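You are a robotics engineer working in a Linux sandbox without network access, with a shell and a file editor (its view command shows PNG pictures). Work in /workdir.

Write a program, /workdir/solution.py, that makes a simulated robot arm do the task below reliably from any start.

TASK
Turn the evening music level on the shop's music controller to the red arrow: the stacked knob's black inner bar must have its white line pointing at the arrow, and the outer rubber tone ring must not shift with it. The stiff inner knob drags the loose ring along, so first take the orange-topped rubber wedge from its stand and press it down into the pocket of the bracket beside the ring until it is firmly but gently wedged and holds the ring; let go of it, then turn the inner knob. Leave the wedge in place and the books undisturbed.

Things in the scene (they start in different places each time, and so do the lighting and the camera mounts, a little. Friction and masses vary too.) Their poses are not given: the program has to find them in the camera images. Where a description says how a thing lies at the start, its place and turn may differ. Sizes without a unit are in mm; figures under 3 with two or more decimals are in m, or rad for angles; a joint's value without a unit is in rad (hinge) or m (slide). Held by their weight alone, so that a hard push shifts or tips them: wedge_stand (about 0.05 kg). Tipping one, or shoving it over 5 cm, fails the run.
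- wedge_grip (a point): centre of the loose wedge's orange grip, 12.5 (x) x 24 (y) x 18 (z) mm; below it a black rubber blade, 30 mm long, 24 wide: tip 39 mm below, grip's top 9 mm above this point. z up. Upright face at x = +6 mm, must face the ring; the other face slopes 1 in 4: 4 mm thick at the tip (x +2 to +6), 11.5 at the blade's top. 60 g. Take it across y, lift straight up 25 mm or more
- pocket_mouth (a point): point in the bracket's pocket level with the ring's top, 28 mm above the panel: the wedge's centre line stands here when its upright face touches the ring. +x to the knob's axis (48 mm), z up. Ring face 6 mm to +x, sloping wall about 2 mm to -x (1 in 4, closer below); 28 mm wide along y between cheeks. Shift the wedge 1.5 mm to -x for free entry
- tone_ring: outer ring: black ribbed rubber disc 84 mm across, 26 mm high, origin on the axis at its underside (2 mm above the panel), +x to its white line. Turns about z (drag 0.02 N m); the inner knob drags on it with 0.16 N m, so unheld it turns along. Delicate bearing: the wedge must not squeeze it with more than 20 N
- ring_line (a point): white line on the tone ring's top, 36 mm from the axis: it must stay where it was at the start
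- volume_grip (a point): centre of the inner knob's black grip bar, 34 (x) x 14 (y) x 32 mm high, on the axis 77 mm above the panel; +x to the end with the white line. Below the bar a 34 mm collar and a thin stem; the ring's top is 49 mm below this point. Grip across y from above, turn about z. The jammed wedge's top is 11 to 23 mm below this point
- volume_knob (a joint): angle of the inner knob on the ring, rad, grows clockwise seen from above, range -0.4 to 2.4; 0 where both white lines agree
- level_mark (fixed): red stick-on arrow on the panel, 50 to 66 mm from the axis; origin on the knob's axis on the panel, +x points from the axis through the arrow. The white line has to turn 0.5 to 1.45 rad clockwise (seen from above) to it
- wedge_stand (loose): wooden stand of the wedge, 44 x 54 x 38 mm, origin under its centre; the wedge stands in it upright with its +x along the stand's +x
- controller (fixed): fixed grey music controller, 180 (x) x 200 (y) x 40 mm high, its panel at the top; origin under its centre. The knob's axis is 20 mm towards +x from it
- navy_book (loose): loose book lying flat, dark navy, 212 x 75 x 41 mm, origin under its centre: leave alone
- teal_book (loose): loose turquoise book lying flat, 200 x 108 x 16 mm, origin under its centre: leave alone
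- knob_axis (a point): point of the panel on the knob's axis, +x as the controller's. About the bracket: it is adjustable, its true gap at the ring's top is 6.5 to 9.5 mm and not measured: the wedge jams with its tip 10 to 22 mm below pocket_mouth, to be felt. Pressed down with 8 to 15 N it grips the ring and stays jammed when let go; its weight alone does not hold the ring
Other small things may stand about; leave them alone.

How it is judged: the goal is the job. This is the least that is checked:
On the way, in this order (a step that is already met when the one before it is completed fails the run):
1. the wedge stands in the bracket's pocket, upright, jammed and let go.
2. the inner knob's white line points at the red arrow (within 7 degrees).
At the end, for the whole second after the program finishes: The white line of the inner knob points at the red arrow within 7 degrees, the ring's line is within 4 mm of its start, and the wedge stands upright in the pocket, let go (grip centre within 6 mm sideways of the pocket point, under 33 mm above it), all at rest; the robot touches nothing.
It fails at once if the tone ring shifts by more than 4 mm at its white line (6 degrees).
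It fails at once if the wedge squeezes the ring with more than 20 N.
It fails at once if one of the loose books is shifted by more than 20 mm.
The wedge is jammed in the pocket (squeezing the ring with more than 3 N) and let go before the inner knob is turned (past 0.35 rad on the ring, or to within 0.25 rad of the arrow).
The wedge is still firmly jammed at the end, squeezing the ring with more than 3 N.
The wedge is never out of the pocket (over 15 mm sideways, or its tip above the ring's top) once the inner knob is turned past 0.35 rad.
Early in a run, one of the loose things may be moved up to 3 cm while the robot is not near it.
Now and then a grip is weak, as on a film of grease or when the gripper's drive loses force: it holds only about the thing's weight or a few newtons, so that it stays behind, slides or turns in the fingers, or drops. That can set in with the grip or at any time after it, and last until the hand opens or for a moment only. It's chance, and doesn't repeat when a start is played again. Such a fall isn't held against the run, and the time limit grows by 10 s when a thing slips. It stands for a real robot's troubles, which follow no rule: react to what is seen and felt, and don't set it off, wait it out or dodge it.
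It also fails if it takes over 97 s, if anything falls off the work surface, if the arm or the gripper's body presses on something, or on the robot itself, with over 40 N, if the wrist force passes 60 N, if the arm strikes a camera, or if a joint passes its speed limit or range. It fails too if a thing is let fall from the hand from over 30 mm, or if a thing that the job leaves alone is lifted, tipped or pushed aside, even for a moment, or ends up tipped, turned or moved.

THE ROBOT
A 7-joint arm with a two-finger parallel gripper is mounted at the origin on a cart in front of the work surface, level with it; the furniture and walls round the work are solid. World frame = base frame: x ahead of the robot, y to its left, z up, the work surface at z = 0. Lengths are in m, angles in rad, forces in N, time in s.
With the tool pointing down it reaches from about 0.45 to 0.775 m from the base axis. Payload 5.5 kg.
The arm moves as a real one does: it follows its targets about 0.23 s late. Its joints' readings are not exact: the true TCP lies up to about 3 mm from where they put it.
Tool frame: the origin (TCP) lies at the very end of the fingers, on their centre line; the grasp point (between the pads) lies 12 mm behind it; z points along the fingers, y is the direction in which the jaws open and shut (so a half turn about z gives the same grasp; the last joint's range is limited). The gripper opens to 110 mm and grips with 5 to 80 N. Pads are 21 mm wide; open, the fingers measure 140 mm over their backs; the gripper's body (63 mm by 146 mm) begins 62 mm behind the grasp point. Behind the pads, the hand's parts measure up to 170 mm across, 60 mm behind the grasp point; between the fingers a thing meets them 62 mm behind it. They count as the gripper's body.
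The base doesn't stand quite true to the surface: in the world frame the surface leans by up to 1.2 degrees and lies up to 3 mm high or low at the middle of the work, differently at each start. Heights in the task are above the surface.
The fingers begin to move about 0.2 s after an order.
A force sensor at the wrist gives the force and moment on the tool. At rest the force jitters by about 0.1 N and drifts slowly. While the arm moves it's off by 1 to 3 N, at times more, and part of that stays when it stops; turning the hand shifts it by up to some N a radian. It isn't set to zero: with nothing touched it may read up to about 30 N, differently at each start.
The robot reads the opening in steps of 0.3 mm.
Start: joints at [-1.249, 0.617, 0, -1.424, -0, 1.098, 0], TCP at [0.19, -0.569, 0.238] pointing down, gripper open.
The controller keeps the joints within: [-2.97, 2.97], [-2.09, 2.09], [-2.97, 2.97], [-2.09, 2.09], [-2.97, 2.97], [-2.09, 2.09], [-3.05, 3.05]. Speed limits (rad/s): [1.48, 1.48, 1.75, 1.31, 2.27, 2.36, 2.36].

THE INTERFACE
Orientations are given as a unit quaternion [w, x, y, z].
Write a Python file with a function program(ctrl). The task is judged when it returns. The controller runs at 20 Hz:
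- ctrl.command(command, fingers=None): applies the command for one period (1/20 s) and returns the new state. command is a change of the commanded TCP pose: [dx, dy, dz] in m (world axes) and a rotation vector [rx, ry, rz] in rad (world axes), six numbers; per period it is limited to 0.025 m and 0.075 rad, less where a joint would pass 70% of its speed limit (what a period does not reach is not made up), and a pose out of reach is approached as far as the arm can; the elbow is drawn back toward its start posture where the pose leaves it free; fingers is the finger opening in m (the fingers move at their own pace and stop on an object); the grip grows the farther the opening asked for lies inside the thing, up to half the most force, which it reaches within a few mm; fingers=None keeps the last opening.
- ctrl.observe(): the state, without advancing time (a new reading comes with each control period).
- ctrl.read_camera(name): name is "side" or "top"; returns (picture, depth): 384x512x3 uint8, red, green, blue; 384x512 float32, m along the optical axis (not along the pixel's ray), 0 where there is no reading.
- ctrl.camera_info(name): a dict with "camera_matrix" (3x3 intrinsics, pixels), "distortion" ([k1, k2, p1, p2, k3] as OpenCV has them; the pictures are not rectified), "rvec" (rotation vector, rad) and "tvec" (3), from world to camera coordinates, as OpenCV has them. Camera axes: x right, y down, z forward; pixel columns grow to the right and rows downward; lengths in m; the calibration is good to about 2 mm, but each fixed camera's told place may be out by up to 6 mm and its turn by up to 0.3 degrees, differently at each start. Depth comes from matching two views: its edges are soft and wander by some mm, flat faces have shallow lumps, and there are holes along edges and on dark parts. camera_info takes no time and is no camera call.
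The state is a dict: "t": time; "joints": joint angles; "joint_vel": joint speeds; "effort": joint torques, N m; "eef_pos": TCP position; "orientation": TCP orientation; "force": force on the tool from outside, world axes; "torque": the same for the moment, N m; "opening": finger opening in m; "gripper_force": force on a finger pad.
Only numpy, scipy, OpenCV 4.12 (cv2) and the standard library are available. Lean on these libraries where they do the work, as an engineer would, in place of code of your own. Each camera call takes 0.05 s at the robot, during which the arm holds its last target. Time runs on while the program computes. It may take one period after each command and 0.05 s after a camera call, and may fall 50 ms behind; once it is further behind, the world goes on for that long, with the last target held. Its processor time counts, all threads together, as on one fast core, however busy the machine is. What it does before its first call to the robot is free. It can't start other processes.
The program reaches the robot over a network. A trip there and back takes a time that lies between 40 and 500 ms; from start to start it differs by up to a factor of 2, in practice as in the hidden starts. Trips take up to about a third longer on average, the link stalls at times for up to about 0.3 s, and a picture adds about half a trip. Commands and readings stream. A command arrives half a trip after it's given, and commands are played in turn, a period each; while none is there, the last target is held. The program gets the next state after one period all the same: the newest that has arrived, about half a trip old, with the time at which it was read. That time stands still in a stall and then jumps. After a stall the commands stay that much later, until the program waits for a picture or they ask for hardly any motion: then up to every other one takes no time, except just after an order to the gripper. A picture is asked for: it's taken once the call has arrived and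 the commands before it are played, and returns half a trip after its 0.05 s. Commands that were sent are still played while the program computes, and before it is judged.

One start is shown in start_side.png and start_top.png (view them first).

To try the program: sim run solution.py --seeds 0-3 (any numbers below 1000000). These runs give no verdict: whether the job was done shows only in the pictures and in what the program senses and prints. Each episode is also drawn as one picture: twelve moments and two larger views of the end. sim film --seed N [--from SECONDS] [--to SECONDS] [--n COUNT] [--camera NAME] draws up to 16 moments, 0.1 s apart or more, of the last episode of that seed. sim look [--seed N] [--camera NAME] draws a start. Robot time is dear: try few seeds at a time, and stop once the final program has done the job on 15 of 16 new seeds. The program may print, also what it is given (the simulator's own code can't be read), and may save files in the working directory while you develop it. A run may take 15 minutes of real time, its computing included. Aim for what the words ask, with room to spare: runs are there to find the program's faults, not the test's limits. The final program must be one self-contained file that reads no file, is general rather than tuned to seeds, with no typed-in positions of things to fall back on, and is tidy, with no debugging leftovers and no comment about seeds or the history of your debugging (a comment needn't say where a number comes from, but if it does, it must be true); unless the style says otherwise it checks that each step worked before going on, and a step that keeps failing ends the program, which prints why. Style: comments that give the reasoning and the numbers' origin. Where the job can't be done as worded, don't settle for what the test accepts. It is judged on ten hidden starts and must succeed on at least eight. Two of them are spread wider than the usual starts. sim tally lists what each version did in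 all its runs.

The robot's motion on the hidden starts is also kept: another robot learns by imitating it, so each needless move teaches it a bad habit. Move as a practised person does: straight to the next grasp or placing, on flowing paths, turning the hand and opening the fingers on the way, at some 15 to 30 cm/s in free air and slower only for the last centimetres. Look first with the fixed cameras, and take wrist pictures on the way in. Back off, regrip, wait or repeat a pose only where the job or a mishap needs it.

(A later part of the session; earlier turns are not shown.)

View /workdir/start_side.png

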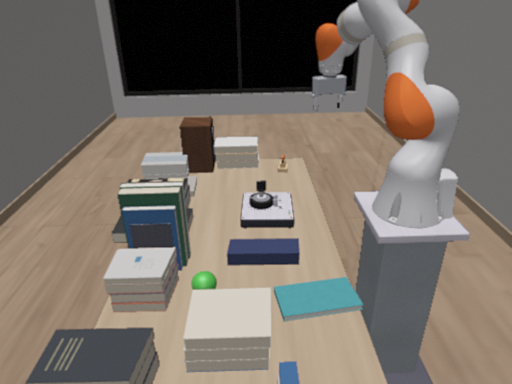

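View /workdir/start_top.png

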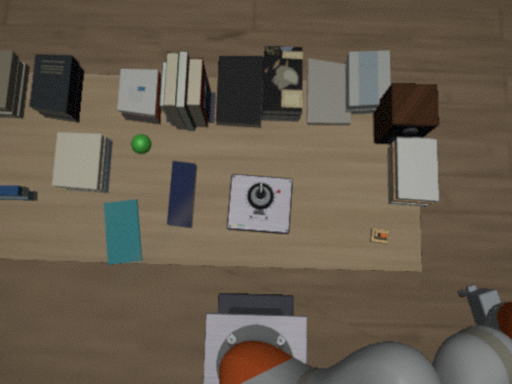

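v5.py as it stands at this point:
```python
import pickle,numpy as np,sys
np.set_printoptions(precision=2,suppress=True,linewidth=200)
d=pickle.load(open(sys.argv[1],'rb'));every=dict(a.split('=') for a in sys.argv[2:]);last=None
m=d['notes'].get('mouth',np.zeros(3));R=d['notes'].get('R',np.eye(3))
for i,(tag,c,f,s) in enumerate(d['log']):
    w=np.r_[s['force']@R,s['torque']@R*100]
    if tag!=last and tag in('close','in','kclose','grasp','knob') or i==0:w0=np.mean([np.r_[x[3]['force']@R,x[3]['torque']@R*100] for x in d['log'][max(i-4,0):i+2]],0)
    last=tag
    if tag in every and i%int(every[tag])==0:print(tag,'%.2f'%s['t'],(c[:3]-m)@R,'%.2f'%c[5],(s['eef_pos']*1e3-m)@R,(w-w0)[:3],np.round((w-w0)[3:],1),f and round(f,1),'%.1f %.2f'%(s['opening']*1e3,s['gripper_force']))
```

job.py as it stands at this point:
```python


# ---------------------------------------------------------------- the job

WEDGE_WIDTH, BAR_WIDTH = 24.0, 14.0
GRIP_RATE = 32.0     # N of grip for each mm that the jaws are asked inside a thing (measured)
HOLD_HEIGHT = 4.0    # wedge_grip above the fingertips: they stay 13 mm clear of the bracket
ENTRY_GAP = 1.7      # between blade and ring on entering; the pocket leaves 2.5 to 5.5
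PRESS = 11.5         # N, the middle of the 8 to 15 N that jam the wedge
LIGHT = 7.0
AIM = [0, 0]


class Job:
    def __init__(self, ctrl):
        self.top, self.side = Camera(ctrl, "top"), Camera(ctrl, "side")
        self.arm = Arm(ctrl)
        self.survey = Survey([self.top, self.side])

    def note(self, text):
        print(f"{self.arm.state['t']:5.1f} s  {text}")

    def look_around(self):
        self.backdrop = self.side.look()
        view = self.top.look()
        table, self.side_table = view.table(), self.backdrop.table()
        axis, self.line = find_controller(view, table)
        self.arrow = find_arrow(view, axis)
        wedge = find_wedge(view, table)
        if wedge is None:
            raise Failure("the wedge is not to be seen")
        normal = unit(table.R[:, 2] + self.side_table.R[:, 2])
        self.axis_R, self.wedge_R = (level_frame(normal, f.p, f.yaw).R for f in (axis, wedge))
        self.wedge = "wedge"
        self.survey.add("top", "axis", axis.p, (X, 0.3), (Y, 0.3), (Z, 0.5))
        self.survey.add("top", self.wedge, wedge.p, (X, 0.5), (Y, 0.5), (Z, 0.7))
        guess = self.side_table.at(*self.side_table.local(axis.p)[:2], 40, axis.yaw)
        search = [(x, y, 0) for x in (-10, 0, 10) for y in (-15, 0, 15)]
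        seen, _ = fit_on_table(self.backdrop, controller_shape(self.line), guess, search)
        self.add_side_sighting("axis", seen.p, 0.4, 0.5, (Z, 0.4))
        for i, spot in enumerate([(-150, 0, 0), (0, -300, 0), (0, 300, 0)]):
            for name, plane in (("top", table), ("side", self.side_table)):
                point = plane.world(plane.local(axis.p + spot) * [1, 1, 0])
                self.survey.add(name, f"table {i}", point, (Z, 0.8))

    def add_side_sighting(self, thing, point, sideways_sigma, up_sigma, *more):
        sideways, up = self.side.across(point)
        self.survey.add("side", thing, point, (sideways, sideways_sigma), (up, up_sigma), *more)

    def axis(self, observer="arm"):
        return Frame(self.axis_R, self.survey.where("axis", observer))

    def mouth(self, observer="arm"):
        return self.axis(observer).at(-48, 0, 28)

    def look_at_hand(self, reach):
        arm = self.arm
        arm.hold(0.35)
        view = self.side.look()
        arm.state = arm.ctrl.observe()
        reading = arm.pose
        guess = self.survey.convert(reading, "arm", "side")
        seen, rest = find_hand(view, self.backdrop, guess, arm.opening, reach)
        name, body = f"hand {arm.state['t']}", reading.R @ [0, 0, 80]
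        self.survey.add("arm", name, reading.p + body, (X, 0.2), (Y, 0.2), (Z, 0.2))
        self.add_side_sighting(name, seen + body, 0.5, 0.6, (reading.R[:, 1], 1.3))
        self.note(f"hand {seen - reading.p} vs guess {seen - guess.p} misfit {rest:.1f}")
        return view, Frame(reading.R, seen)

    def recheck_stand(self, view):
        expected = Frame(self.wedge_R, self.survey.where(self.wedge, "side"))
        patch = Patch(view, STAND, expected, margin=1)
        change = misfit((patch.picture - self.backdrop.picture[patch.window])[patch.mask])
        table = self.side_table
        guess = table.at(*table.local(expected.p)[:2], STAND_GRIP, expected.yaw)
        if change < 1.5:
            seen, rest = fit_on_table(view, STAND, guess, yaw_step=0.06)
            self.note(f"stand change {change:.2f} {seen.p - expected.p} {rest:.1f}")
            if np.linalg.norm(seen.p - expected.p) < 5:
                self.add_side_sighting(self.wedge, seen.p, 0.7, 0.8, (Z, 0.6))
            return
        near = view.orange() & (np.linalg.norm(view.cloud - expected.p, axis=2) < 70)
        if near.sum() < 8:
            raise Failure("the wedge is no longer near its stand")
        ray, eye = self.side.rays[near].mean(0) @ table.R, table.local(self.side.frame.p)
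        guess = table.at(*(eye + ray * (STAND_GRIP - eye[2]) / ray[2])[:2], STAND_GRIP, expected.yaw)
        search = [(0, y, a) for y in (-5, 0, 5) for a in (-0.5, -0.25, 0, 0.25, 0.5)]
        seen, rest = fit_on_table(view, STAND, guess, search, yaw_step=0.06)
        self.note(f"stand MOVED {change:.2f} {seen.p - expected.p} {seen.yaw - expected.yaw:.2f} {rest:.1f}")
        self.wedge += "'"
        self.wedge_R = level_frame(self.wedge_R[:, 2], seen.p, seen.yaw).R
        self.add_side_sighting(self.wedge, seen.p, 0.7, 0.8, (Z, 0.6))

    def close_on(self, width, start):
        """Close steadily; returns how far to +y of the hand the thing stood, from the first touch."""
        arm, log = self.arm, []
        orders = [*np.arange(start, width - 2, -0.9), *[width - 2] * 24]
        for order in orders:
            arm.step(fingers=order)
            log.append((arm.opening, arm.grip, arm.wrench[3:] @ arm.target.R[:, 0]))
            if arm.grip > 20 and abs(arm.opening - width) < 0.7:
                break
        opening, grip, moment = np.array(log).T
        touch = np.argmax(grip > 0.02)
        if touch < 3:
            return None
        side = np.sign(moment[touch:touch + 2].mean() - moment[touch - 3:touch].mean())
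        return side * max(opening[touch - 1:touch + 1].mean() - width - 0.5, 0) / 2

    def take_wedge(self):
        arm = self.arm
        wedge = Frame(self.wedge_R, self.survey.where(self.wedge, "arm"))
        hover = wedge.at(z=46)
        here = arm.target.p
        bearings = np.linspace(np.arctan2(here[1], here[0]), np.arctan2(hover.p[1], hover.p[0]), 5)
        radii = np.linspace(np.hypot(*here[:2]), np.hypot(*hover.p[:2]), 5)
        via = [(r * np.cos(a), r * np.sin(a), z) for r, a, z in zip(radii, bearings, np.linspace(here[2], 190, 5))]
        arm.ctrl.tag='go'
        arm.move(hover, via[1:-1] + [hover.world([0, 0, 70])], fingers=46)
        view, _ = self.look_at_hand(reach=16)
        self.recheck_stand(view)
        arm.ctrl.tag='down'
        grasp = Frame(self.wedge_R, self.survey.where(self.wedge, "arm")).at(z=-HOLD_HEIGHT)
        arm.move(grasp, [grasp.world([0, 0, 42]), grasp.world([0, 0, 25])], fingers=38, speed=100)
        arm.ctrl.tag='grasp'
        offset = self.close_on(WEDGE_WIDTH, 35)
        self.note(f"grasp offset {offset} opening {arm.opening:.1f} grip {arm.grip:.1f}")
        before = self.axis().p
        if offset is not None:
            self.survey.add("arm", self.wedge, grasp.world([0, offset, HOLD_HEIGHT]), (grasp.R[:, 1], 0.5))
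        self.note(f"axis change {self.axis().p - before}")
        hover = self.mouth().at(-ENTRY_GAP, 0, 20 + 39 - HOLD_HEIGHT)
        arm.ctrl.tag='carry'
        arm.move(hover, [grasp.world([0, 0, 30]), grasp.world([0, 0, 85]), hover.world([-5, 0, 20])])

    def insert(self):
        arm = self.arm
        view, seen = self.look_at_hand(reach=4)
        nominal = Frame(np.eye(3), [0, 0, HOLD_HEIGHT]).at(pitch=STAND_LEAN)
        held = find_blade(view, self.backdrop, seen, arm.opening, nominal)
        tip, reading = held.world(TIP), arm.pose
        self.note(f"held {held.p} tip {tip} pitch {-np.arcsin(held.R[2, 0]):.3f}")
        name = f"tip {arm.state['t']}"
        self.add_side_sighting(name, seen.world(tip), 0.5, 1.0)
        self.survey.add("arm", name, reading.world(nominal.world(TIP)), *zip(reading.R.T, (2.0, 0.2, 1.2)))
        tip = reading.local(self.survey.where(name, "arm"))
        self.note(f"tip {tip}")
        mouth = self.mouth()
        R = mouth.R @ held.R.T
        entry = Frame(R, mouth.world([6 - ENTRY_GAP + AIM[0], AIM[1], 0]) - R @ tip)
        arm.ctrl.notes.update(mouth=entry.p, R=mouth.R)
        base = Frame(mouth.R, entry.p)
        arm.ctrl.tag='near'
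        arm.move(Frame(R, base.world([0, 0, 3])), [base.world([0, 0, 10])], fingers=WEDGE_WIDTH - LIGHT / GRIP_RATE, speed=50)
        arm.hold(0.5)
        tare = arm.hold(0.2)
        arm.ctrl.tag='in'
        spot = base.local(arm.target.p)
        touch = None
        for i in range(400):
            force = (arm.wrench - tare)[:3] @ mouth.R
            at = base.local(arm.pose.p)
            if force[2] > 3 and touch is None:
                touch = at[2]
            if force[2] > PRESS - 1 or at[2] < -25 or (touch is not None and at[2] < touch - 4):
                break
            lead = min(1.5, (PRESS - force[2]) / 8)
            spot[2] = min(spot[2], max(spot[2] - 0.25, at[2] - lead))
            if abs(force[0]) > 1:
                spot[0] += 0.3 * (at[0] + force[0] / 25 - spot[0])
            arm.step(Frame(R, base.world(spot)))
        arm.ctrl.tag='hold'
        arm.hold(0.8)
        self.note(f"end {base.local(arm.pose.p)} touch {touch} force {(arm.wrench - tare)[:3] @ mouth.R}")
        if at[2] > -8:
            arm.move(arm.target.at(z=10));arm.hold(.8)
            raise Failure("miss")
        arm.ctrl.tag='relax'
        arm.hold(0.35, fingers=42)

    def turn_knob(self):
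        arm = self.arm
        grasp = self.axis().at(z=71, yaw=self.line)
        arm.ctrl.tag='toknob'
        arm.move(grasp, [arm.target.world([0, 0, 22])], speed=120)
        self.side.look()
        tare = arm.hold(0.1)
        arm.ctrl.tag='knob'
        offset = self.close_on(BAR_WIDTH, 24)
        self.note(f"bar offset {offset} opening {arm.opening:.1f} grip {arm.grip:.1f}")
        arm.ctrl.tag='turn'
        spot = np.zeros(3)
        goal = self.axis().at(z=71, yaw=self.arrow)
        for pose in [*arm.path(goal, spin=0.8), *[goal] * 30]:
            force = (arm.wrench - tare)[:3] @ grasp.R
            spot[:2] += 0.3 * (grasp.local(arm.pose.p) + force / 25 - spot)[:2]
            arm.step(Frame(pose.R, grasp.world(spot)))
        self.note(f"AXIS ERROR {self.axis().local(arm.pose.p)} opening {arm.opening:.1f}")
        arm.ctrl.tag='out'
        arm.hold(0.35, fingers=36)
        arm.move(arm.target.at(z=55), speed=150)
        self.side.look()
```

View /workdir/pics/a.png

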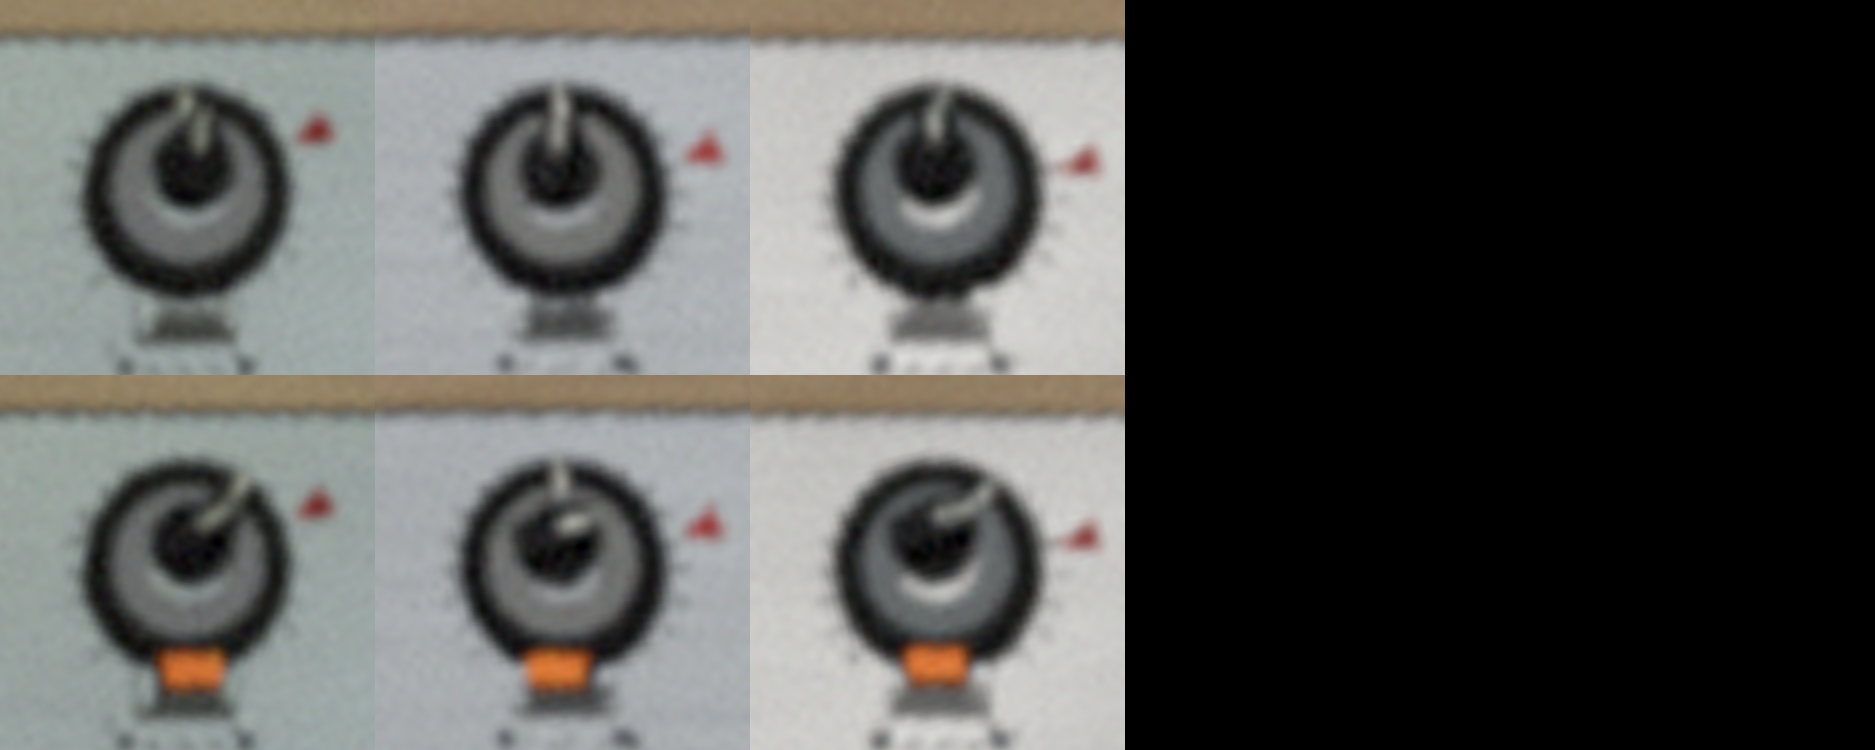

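```bash
cd /workdir; python3 - <<'E'
s=open('job.py').read()
a=s.index("        touch = None\n");b=s.index("        arm.ctrl.tag='relax'")
s=s[:a]+'''        def press(goal, seated):
            touch = None
            for i in range(400):
                w = arm.wrench - tare
                force, moment = w[:3] @ mouth.R, w[3:] @ mouth.R
                side = np.array([-moment[1], moment[0]]) / 0.22
                at = base.local(arm.pose.p)
                if force[2] > 4 and touch is None:
                    touch = at[2]
                if force[2] > goal - 0.7 or at[2] < -25 or (touch is not None and at[2] < touch - 4):
                    break
                lead = min(1.5, (goal - force[2]) / 11 + force[2] / 45)
                down = np.clip(spot[2] - (at[2] - lead), 0, 0.25)
                if at[2] < -2 and seated is None:
                    if side[1] < -0.6 or spot[1] > 5:
                        seated = spot[1] = at[1] + 0.05
                        print("cheek", at)
                    else:
                        spot[1] = min(spot[1] + 0.25, at[1] + 1.3)
                        if spot[2] < -7.5:
                            down = 0
                spot[2] -= down
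                if side[0] > 0.5 and force[2] < 3:
                    spot[0] += down / 4
                if abs(side[0]) > 0.7:
                    spot[0] += 0.3 * (at[0] + side[0] / 25 - spot[0])
                arm.step(Frame(R, base.world(spot)), fingers=WEDGE_WIDTH - (FIRM if force[2] > 7 else LIGHT) / GRIP_RATE if force[2] > 7 else None)
            return at, touch
        at, touch = press(8 if REGRIP else 14, None)
        if REGRIP and at[2] < -8:
            arm.ctrl.tag='regrip'
            arm.hold(0.25, fingers=25); arm.hold(0.8, fingers=WEDGE_WIDTH - FIRM / GRIP_RATE)
            at, touch = press(14, 0)
        arm.ctrl.tag='hold'
        arm.hold(0.5)
        self.note(f"end {base.local(arm.pose.p)} touch {touch} force {(arm.wrench - tare)[:3] @ mouth.R}")
        if at[2] > -8:
            arm.move(arm.target.at(z=10));arm.hold(.8)
            raise Failure("miss")
'''+s[b:]
s=s.replace("yaw=self.line)","yaw=self.line + 0.07)")
s=s.replace('''        arm.ctrl.tag='out'
''','''        if STOPTEST:
            arm.ctrl.tag='stop'
            for yaw, spin in ((-2.1, 1.0), (-2.65, .2)):
                for pose in arm.path(self.axis().at(z=71, yaw=yaw), spin=spin):
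                    force = (arm.wrench - tare)[:3] @ grasp.R
                    spot[:2] += 0.3 * (grasp.local(arm.pose.p) + force / 25 - spot)[:2]
                    arm.step(Frame(pose.R, grasp.world(spot)))
            arm.hold(.5)
            raise Failure("tested")
        arm.ctrl.tag='out'
''').replace("*[goal] * 30]","*[goal] * 8]")
open('job.py','w').write(s)
E
cat > tz.py <<'E'
import pickle,numpy as np,sys
from scipy.spatial.transform import Rotation as R
np.set_printoptions(linewidth=250)
for f in sys.argv[1:]:
    d=pickle.load(open(f,'rb'));L=d['log'];k=[s['torque'][2] for t,c,_,s in L if t=='knob']
    if not k:continue
    t0=np.mean(k[:5]);print(f)
    for tag,n in(('knob',1),('turn',2),('stop',2)):
        print(' ',tag,np.round([100*(s['torque'][2]-t0) for t,c,_,s in L if t==tag][::n]).astype(int))
    print('  open',np.round([1e3*s['opening'] for t,c,_,s in L if t=='turn'][::4],1))
E
(cat base.py job.py devlog.py; echo "TAG='e4';REGRIP=0;FIRM=10;STOPTEST=1"; cat devmain.py) > e4.py; sim run e4.py --seeds 0-1 | grep -v -e hand -e stand -e tip -e drawn
(cat base.py job.py devlog.py; echo "TAG='e5';REGRIP=1;FIRM=10;STOPTEST=1"; cat devmain.py) > e5.py; sim run e5.py --seeds 0-1| grep -v -e hand -e stand -e tip -e drawn; python3 tz.py data/e4* data/e5*; python3 v5.py data/e5_5330.3.pkl in=5 regrip=3 hold=3
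```

```text
seed 0: ran (29.17 s, 0.55 s of it while the program computed)
  peaks (forces smoothed over 0.04 s; joint_speed as a share of its limit): {'wrist_N': 8.21, 'joint_speed': 0.37}
  printed:
      8.0 s  grasp offset -1.580499999999999 opening 23.6 grip 28.4
      8.0 s  axis change [-0.06 -1.33 -0.4 ]
    cheek [ 0.06  3.47 -6.37]
     18.1 s  end [  1.13   3.4  -11.74] touch -6.843848779820723 force [ 0.74 -1.64  4.09]
     20.9 s  bar offset 1.5069999999999997 opening 13.9 grip 39.9
     23.0 s  AXIS ERROR [ 0.1   1.59 70.98] opening 13.9
    tested
    /workdir/data/e4_5653.5.pkl
seed 1: ran (32.22 s, 0.51 s of it while the program computed)
  peaks (forces smoothed over 0.04 s; joint_speed as a share of its limit): {'wrist_N': 13.74, 'joint_speed': 0.38}
  printed:
      7.7 s  grasp offset 0.0 opening 23.6 grip 40.0
      7.7 s  axis change [-0. -0. -0.]
    cheek [-0.01  2.27 -5.08]
     21.5 s  end [  1.63   2.21 -17.72] touch -16.77103363992004 force [-3.21 -0.2  13.82]
     24.3 s  bar offset 0.325499999999999 opening 13.9 grip 22.9
     26.0 s  AXIS ERROR [ 0.35  0.91 70.99] opening 13.9
    tested
    /workdir/data/e4_5330.3.pkl
2 run
seed 0: ran (37.33 s, 0.5 s of it while the program computed)
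  peaks (forces smoothed over 0.04 s; joint_speed as a share of its limit): {'wrist_N': 13.75, 'joint_speed': 0.37}
  printed:
      7.9 s  grasp offset -1.580499999999999 opening 23.6 grip 28.2
      7.9 s  axis change [-0.06 -1.33 -0.4 ]
    cheek [-0.02  2.81 -4.18]
     26.1 s  end [  1.86   2.84 -13.31] touch -12.785965018259397 force [-2.56 -1.15 13.62]
     29.0 s  bar offset 1.0204999999999984 opening 13.9 grip 39.6
     31.2 s  AXIS ERROR [ 0.18  1.28 70.99] opening 13.9
    tested
    /workdir/data/e5_5653.5.pkl
seed 1: ran (39.89 s, 0.48 s of it while the program computed)
  peaks (forces smoothed over 0.04 s; joint_speed as a share of its limit): {'wrist_N': 15.06, 'joint_speed': 0.38}
  printed:
      7.7 s  grasp offset 0.815999999999999 opening 23.6 grip 40.0
      7.7 s  axis change [0.04 0.67 0.19]
    cheek [-0.01  2.03 -3.63]
     29.1 s  end [  1.79   2.05 -18.06] touch -17.477203411265176 force [-2.67  0.84 15.17]
     31.9 s  bar offset 0.325499999999999 opening 13.9 grip 23.4
     33.7 s  AXIS ERROR [ 0.32  0.86 70.99] opening 13.9
    tested
    /workdir/data/e5_5330.3.pkl
2 run
data/e4_5330.3.pkl
  knob [ 0  0  0  0  0 -1  1  0 -1  1  0  1  0  0  0  0  0  1  0  1  3]
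  turn [ 3  3  3  9  9 10 10  9  8  9  8  8  7  7  6  5  5  4]
  stop [ 5  5  4  5  5  4  3  3  3  3  2  1  0  0 -2 -3 -3 -3 -4 -5 -6 -5 -7 -6 -7 -7 -7 -7 -7 -7 -8 -8 -8 -8 -9 -7 -6 -7 -7 -6 -6 -8 -6 -7 -7 -8 -7]
  open [13.9 13.9 13.9 13.9 13.9 13.9 13.9 13.9 13.9]
data/e4_5653.5.pkl
  knob [ 0  0  0 -1  0  1 -1 -1  1  0  0  0  1 -1  0  0  1 -4 -6 -7 -6]
  turn [-6 -6 -6  7  8  9  7  8  7  6  6  6  6  5  4  5  4  4  3  3  2  3]
  stop [ 2  3  2  3  3  4  3  3  4  3  4  4  3  9  9  9 10 10 11 10 10 10 10 11 10 11 11 12 11 11 11 12 12 12 12 12 12 12 13 12 12 12 13 12 13]
  open [13.9 13.9 13.9 13.9 13.9 13.9 13.9 13.9 13.9 13.9 13.9]
data/e5_5330.3.pkl
  knob [ 0  0  0  0  0  0  0  0  0  0  0  0  0  0  0  0  0  0 -1  2 14]
  turn [13 14 13 15 16 16 16 14 15 13 15 13 12 11 11 10  8  8]
  stop [ 8  7  8  8  9  8  7  6  4  3  2  1 -1 -2 -2 -3 -4 -3 -3 -5 -4 -5 -5 -5 -6 -5 -5 -6 -6 -6 -6 -1  0 -4 -4 -7 -3  2 -6 -6 -6 -2 -7 -1 -8 -4 -3]
  open [13.9 13.9 13.9 13.9 13.9 13.9 13.9 13.9 13.9]
data/e5_5653.5.pkl
  knob [  0   0   0   0   0   0   0   1   0   0   0   0   0   0   0   1   0  -1  -5 -12 -15]
  turn [-16 -16 -14  -4  17  17  16  15  15  14  13  13  13  11  10  11  11  12  11  11   9   8]
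  stop [ 8  9  9  8 10  9 11 10 10  9 10 10 10 10  9  9 10 10 11 10 10 10 10 11 11 10 11 11 11 11 12 11 12 12 12 12 23 22 18 20 20 18 23 17 20]
  open [13.9 13.9 13.9 13.9 13.9 13.9 13.9 13.9 13.9 13.9 13.9]
in 11.66 [ 0.   -0.    2.32] 1.47 [-0.02  0.    3.01] [ 0.   -0.15  0.23] [-0.1 -0.3 -0.3] 23.8 23.9 8.13
in 11.91 [-0.   -0.    2.23] 1.47 [-0.    0.    2.82] [-0.09  0.02  0.27] [-0.2 -0.5 -0.7] 23.8 23.9 8.13
in 12.16 [ 0.  -0.   1.7] 1.47 [-0.02  0.    2.36] [ 0.06 -0.09  0.16] [-0.5 -0.3  0.5] 23.8 23.9 8.13
in 12.40 [-0.    0.    1.38] 1.47 [-0.01  0.01  2.02] [-0.09 -0.33  0.27] [ 0.7  0.3 -0.8] 23.8 23.9 8.13
in 12.65 [-0.    0.    1.01] 1.47 [-0.01  0.    1.65] [-0.11  0.16  0.61] [ 0.6 -0.5 -0.2] 23.8 23.9 8.13
in 12.90 [ 0.   -0.    0.67] 1.47 [-0.02  0.    1.27] [0.13 0.21 0.38] [ 1.  -0.2 -1.2] 23.8 23.9 8.13
in 13.15 [ 0.  -0.   0.3] 1.47 [-0.02  0.    0.92] [-0.3   0.11  0.38] [-0.1 -0.  -0.2] 23.8 23.9 8.13
in 13.40 [ 0.   -0.   -0.09] 1.47 [-0.02  0.01  0.55] [-0.15  0.01  0.38] [ 0.1 -0.1 -1.2] 23.8 23.9 8.13
in 13.66 [-0.    0.   -0.44] 1.47 [-0.02  0.    0.17] [0.01 0.13 0.29] [ 0.3  0.4 -0. ] 23.8 23.9 8.13
in 13.91 [ 0.   -0.   -0.86] 1.47 [-0.02 -0.   -0.2 ] [0.06 0.08 0.03] [ 0.4 -0.  -0.6] 23.8 23.9 8.13
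in 14.16 [ 0.  -0.  -1.2] 1.47 [-0.02  0.01 -0.58] [0.04 0.36 0.34] [ 0.3 -0.2 -1.2] 23.8 23.9 8.13
in 14.41 [ 0.   -0.   -1.59] 1.47 [-0.02  0.   -0.96] [-0.22  0.37  0.02] [ 0.1  0.4 -0.3] 23.8 23.9 8.13
in 14.65 [ 0.   -0.   -1.96] 1.47 [-0.02  0.   -1.31] [-0.16  0.05  0.16] [ 0.2 -0.1 -1.1] 23.8 23.9 8.13
in 14.90 [ 0.   -0.   -2.35] 1.47 [-0.02  0.   -1.7 ] [-0.08  0.31 -0.02] [-0.7 -1.5 -0.3] 23.8 23.9 8.13
in 15.16 [ 0.    0.25 -2.74] 1.47 [-0.02  0.   -2.09] [-0.2   0.18  0.22] [ 0.4  0.2 -0.6] 23.8 23.9 8.13
in 15.41 [-0.   1.3 -3.1] 1.47 [-0.02  0.01 -2.48] [-0.06 -0.03  0.08] [-0.  -0.2 -0.1] 23.8 23.9 8.13
in 15.66 [-0.    1.8  -3.52] 1.47 [-0.02  0.69 -2.86] [-0.26  0.24 -0.15] [-0.4 -0.5 -0.4] 23.8 23.9 8.13
in 15.91 [-0.    2.52 -3.89] 1.47 [-0.02  1.34 -3.24] [-0.32  0.34 -0.13] [ 0.7 -0.3  0.6] 23.8 23.9 8.13
in 16.16 [ 0.    3.2  -4.28] 1.47 [-0.01  2.03 -3.63] [-0.34 -0.58  0.36] [-16.9  -1.4   0.7] 23.8 23.9 8.03
in 16.41 [ 0.    2.08 -4.43] 1.47 [ 0.05  2.42 -3.93] [-0.36 -3.7   2.35] [-84.2   0.3   2.2] 23.8 23.9 7.43
in 16.65 [ 0.    2.08 -4.85] 1.47 [ 0.02  2.17 -4.26] [-0.31 -1.41  1.03] [-34.3   1.4   0.3] 23.8 23.9 7.51
in 16.91 [ 0.    2.08 -5.2 ] 1.47 [-0.    2.11 -4.58] [-0.32 -0.21  0.11] [-4.5  0.2  0.2] 23.8 23.9 7.57
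in 17.16 [ 0.    2.08 -5.58] 1.47 [-0.01  2.09 -4.95] [-0.23  0.13  0.3 ] [-0.6  0.1  0. ] 23.8 23.9 7.58
in 17.41 [ 0.    2.08 -5.97] 1.47 [-0.02  2.09 -5.33] [-0.39  0.05 -0.13] [-1.1 -0.1 -0.4] 23.8 23.9 7.58
in 17.65 [ 0.    2.08 -6.32] 1.47 [-0.01  2.08 -5.69] [-0.36  0.03  0.13] [-1.   0.2 -0.2] 23.8 23.9 7.58
in 17.90 [-0.    2.08 -6.72] 1.47 [-0.02  2.08 -6.07] [0.   0.32 0.01] [-1.6 -0.4 -0.4] 23.8 23.9 7.58
in 18.16 [-0.    2.08 -7.1 ] 1.47 [-0.02  2.08 -6.46] [-0.21 -0.    0.21] [-0.4 -0.3 -0.8] 23.8 23.9 7.58
in 18.40 [ 0.    2.08 -7.48] 1.47 [-0.02  2.08 -6.83] [ 0.04 -0.12  0.15] [-1.1  0.2 -0.2] 23.8 23.9 7.58
in 18.65 [-0.    2.08 -7.83] 1.47 [-0.01  2.08 -7.2 ] [-0.2   0.05  0.16] [-2.5 -0.2 -1.1] 23.8 23.9 7.57
in 18.91 [ 0.    2.08 -8.2 ] 1.47 [-0.02  2.07 -7.58] [-0.1  -0.41  0.18] [-3.6  0.6  0.5] 23.8 23.9 7.57
in 19.16 [-0.    2.08 -8.59] 1.47 [-0.01  2.07 -7.96] [-0.33 -0.49  0.19] [-4.6  0.3  0.6] 23.8 23.9 7.57
in 19.41 [ 0.    2.08 -8.95] 1.47 [-0.01  2.07 -8.32] [ 0.05 -0.41  0.24] [-5.3 -0.2  0.1] 23.8 23.9 7.57
in 19.66 [ 0.    2.08 -9.33] 1.47 [-0.01  2.07 -8.7 ] [-0.4  -0.45  0.39] [-5.3 -1.2 -0.2] 23.8 23.9 7.56
in 19.90 [-0.    2.08 -9.69] 1.47 [ 0.    2.06 -9.06] [-0.14 -0.34  0.09] [-6.2 -3.   0.3] 23.8 23.9 7.56
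in 20.16 [ -0.     2.08 -10.05] 1.47 [ 0.02  2.06 -9.42] [ 0.04 -0.12  0.51] [-5.9 -6.7  0.5] 23.8 23.9 7.55
in 20.40 [  0.     2.08 -10.4 ] 1.47 [ 0.04  2.06 -9.76] [ 0.09 -0.44  0.45] [ -6.5 -11.2   0.7] 23.8 23.9 7.54
in 20.66 [  0.06   2.08 -10.7 ] 1.47 [  0.07   2.06 -10.11] [ 0.37 -0.65  0.83] [ -6.8 -14.5   0.7] 23.8 23.9 7.53
in 20.91 [  0.14   2.08 -11.05] 1.47 [  0.11   2.06 -10.44] [ 0.34 -0.65  0.91] [ -6.9 -17.4   0.7] 23.8 23.9 7.52
in 21.16 [  0.2    2.08 -11.34] 1.47 [  0.18   2.06 -10.76] [ 0.68 -0.54  0.9 ] [ -6.9 -18.7   1. ] 23.8 23.9 7.52
in 21.41 [  0.27   2.08 -11.68] 1.47 [  0.24   2.05 -11.08] [ 0.77 -0.45  0.95] [ -6.3 -19.4   0.9] 23.8 23.9 7.52
in 21.65 [  0.34   2.08 -11.97] 1.47 [  0.32   2.05 -11.39] [ 0.77 -0.17  1.24] [ -5.7 -19.9   1.5] 23.8 23.9 7.52
in 21.91 [  0.41   2.08 -12.26] 1.47 [  0.39   2.05 -11.7 ] [ 0.57 -0.39  1.08] [ -7.1 -19.9   0.2] 23.8 23.9 7.52
in 22.16 [  0.49   2.08 -12.6 ] 1.47 [  0.47   2.05 -12.01] [ 0.86 -0.22  1.12] [ -7.  -19.8   1.2] 23.8 23.9 7.52
in 22.40 [  0.56   2.08 -12.87] 1.47 [  0.54   2.05 -12.31] [ 0.66 -0.07  1.26] [ -7.5 -20.    0.8] 23.8 23.9 7.52
in 22.65 [  0.64   2.08 -13.17] 1.47 [  0.61   2.05 -12.61] [ 0.57 -0.3   1.24] [ -7.4 -21.    0.8] 23.8 23.9 7.52
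in 22.91 [  0.71   2.08 -13.49] 1.47 [  0.69   2.05 -12.92] [ 0.97 -0.1   1.36] [ -7.3 -19.9   0.8] 23.8 23.9 7.52
in 23.16 [  0.79   2.08 -13.79] 1.47 [  0.77   2.05 -13.23] [ 0.89 -0.24  1.53] [ -6.8 -20.    0.9] 23.8 23.9 7.52
in 23.41 [  0.86   2.08 -14.07] 1.47 [  0.84   2.05 -13.52] [ 0.75 -0.13  1.51] [ -8.2 -19.8   0.2] 23.8 23.9 7.52
in 23.66 [  0.94   2.08 -14.4 ] 1.47 [  0.91   2.05 -13.82] [ 0.78 -0.34  1.38] [ -7.4 -20.4   0.7] 23.8 23.9 7.52
in 23.90 [  1.01   2.08 -14.69] 1.47 [  0.99   2.05 -14.11] [ 0.92 -0.24  1.39] [ -7.4 -21.    0.2] 23.8 23.9 7.52
in 24.16 [  1.09   2.08 -15.01] 1.47 [  1.07   2.05 -14.42] [ 0.7  -0.19  1.38] [ -7.3 -20.6   0.8] 23.8 23.9 7.52
in 24.41 [  1.17   2.08 -15.31] 1.47 [  1.14   2.05 -14.73] [ 0.85 -0.04  1.1 ] [ -8.2 -21.    0.3] 23.8 23.9 7.52
in 24.66 [  1.24   2.08 -15.6 ] 1.47 [  1.22   2.04 -15.03] [ 0.89 -0.09  1.03] [ -8.2 -20.7  -0.3] 23.8 23.9 7.52
in 24.91 [  1.31   2.08 -15.9 ] 1.47 [  1.3    2.05 -15.34] [ 0.88 -0.21  1.16] [ -8.2 -21.2   0.4] 23.8 23.9 7.52
in 25.15 [  1.39   2.08 -16.21] 1.47 [  1.37   2.05 -15.64] [ 0.98 -0.17  1.38] [ -7.7 -20.6   0.4] 23.8 23.9 7.52
in 25.41 [  1.47   2.08 -16.51] 1.47 [  1.45   2.05 -15.95] [ 0.95 -0.15  1.21] [ -8.4 -20.9   1.7] 23.8 23.9 7.51
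in 25.66 [  1.53   2.08 -16.76] 1.47 [  1.51   2.05 -16.23] [ 0.53 -0.09  2.  ] [ -6.3 -13.7   0.5] 23.8 23.9 7.51
in 25.90 [  1.54   2.08 -16.97] 1.47 [  1.57   2.05 -16.5 ] [0.16 0.2  3.48] [-4.9 -0.8  1.5] 23.8 23.9 7.49
in 26.16 [  1.54   2.08 -17.08] 1.47 [  1.61   2.05 -16.71] [-0.42  0.    4.92] [-2.2 11.5  2.2] 23.8 23.9 7.49
in 26.40 [  1.54   2.08 -17.17] 1.47 [  1.62   2.05 -16.83] [-0.5   0.25  5.74] [-2.1 15.9  1.4] 23.8 23.9 7.48
in 26.65 [  1.59   2.08 -17.23] 1.47 [  1.64   2.05 -16.93] [-0.82  0.18  6.59] [-0.8 18.7  3. ] 23.8 23.9 7.47
regrip 26.96 [  1.59   2.08 -17.23] 1.47 [  1.64   2.06 -17.01] [-1.33  0.29  7.1 ] [ 3.2 28.3  2.3] 25.0 23.9 7.47
regrip 27.11 [  1.59   2.08 -17.23] 1.47 [  1.65   2.06 -17.03] [-1.62  0.31  7.8 ] [ 4.7 34.4  2.3] 25.0 23.9 7.47
regrip 27.26 [  1.59   2.08 -17.23] 1.47 [  1.65   2.06 -17.03] [-1.69  0.35  7.83] [ 6.1 34.6  2.6] 23.7 23.9 9.84
regrip 27.41 [  1.59   2.08 -17.23] 1.47 [  1.59   2.08 -17.22] [-0.09  0.19  0.62] [-0.5 -0.3 -0.9] 23.7 25.0 0.00
regrip 27.55 [  1.59   2.08 -17.23] 1.47 [  1.59   2.08 -17.23] [-0.07  0.07  0.59] [ 0.3  0.6 -1.1] 23.7 24.5 0.00
regrip 27.70 [  1.59   2.08 -17.23] 1.47 [  1.59   2.09 -17.23] [-0.02  0.08  0.43] [ 1.  -0.4 -0.3] 23.7 23.9 9.75
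regrip 27.86 [  1.59   2.08 -17.23] 1.47 [  1.59   2.09 -17.23] [-0.02  0.05  0.48] [ 1.6  0.2 -0.1] 23.7 23.9 9.76
regrip 28.00 [  1.59   2.08 -17.73] 1.47 [  1.59   2.09 -17.23] [-0.13  0.07  0.62] [ 1.5  0.5 -0.1] 23.7 23.9 9.76
regrip 28.15 [  1.59   2.08 -18.45] 1.47 [  1.59   2.09 -17.23] [0.15 0.24 0.59] [1.2 0.5 0. ] 23.7 23.9 9.76
regrip 28.31 [  1.59   2.08 -18.46] 1.47 [  1.64   2.08 -17.37] [-0.03  0.22  2.82] [1.8 2.  0.4] 23.7 23.9 9.76
regrip 28.45 [  1.59   2.08 -18.46] 1.47 [  1.71   2.06 -17.71] [-0.58  0.23  8.24] [ 7.2 20.7 -0.7] 23.7 23.9 9.77
regrip 28.60 [  1.65   2.08 -18.46] 1.47 [  1.77   2.05 -17.95] [-1.4   0.29 12.14] [10.7 38.9 -1.6] 23.7 23.9 9.78
hold 28.76 [  1.66   2.08 -18.46] 1.47 [  1.79   2.05 -18.03] [-1.69  0.55 13.26] [12.5 47.7 -1.8] 23.7 23.9 9.78
hold 28.91 [  1.66   2.08 -18.46] 1.47 [  1.79   2.05 -18.06] [-2.36  0.58 14.8 ] [15.6 60.7 -1.6] 23.7 23.9 9.79
hold 29.06 [  1.66   2.08 -18.46] 1.47 [  1.79   2.05 -18.07] [-2.77  0.8  14.95] [16.2 70.4 -1.8] 23.7 23.9 9.79
```

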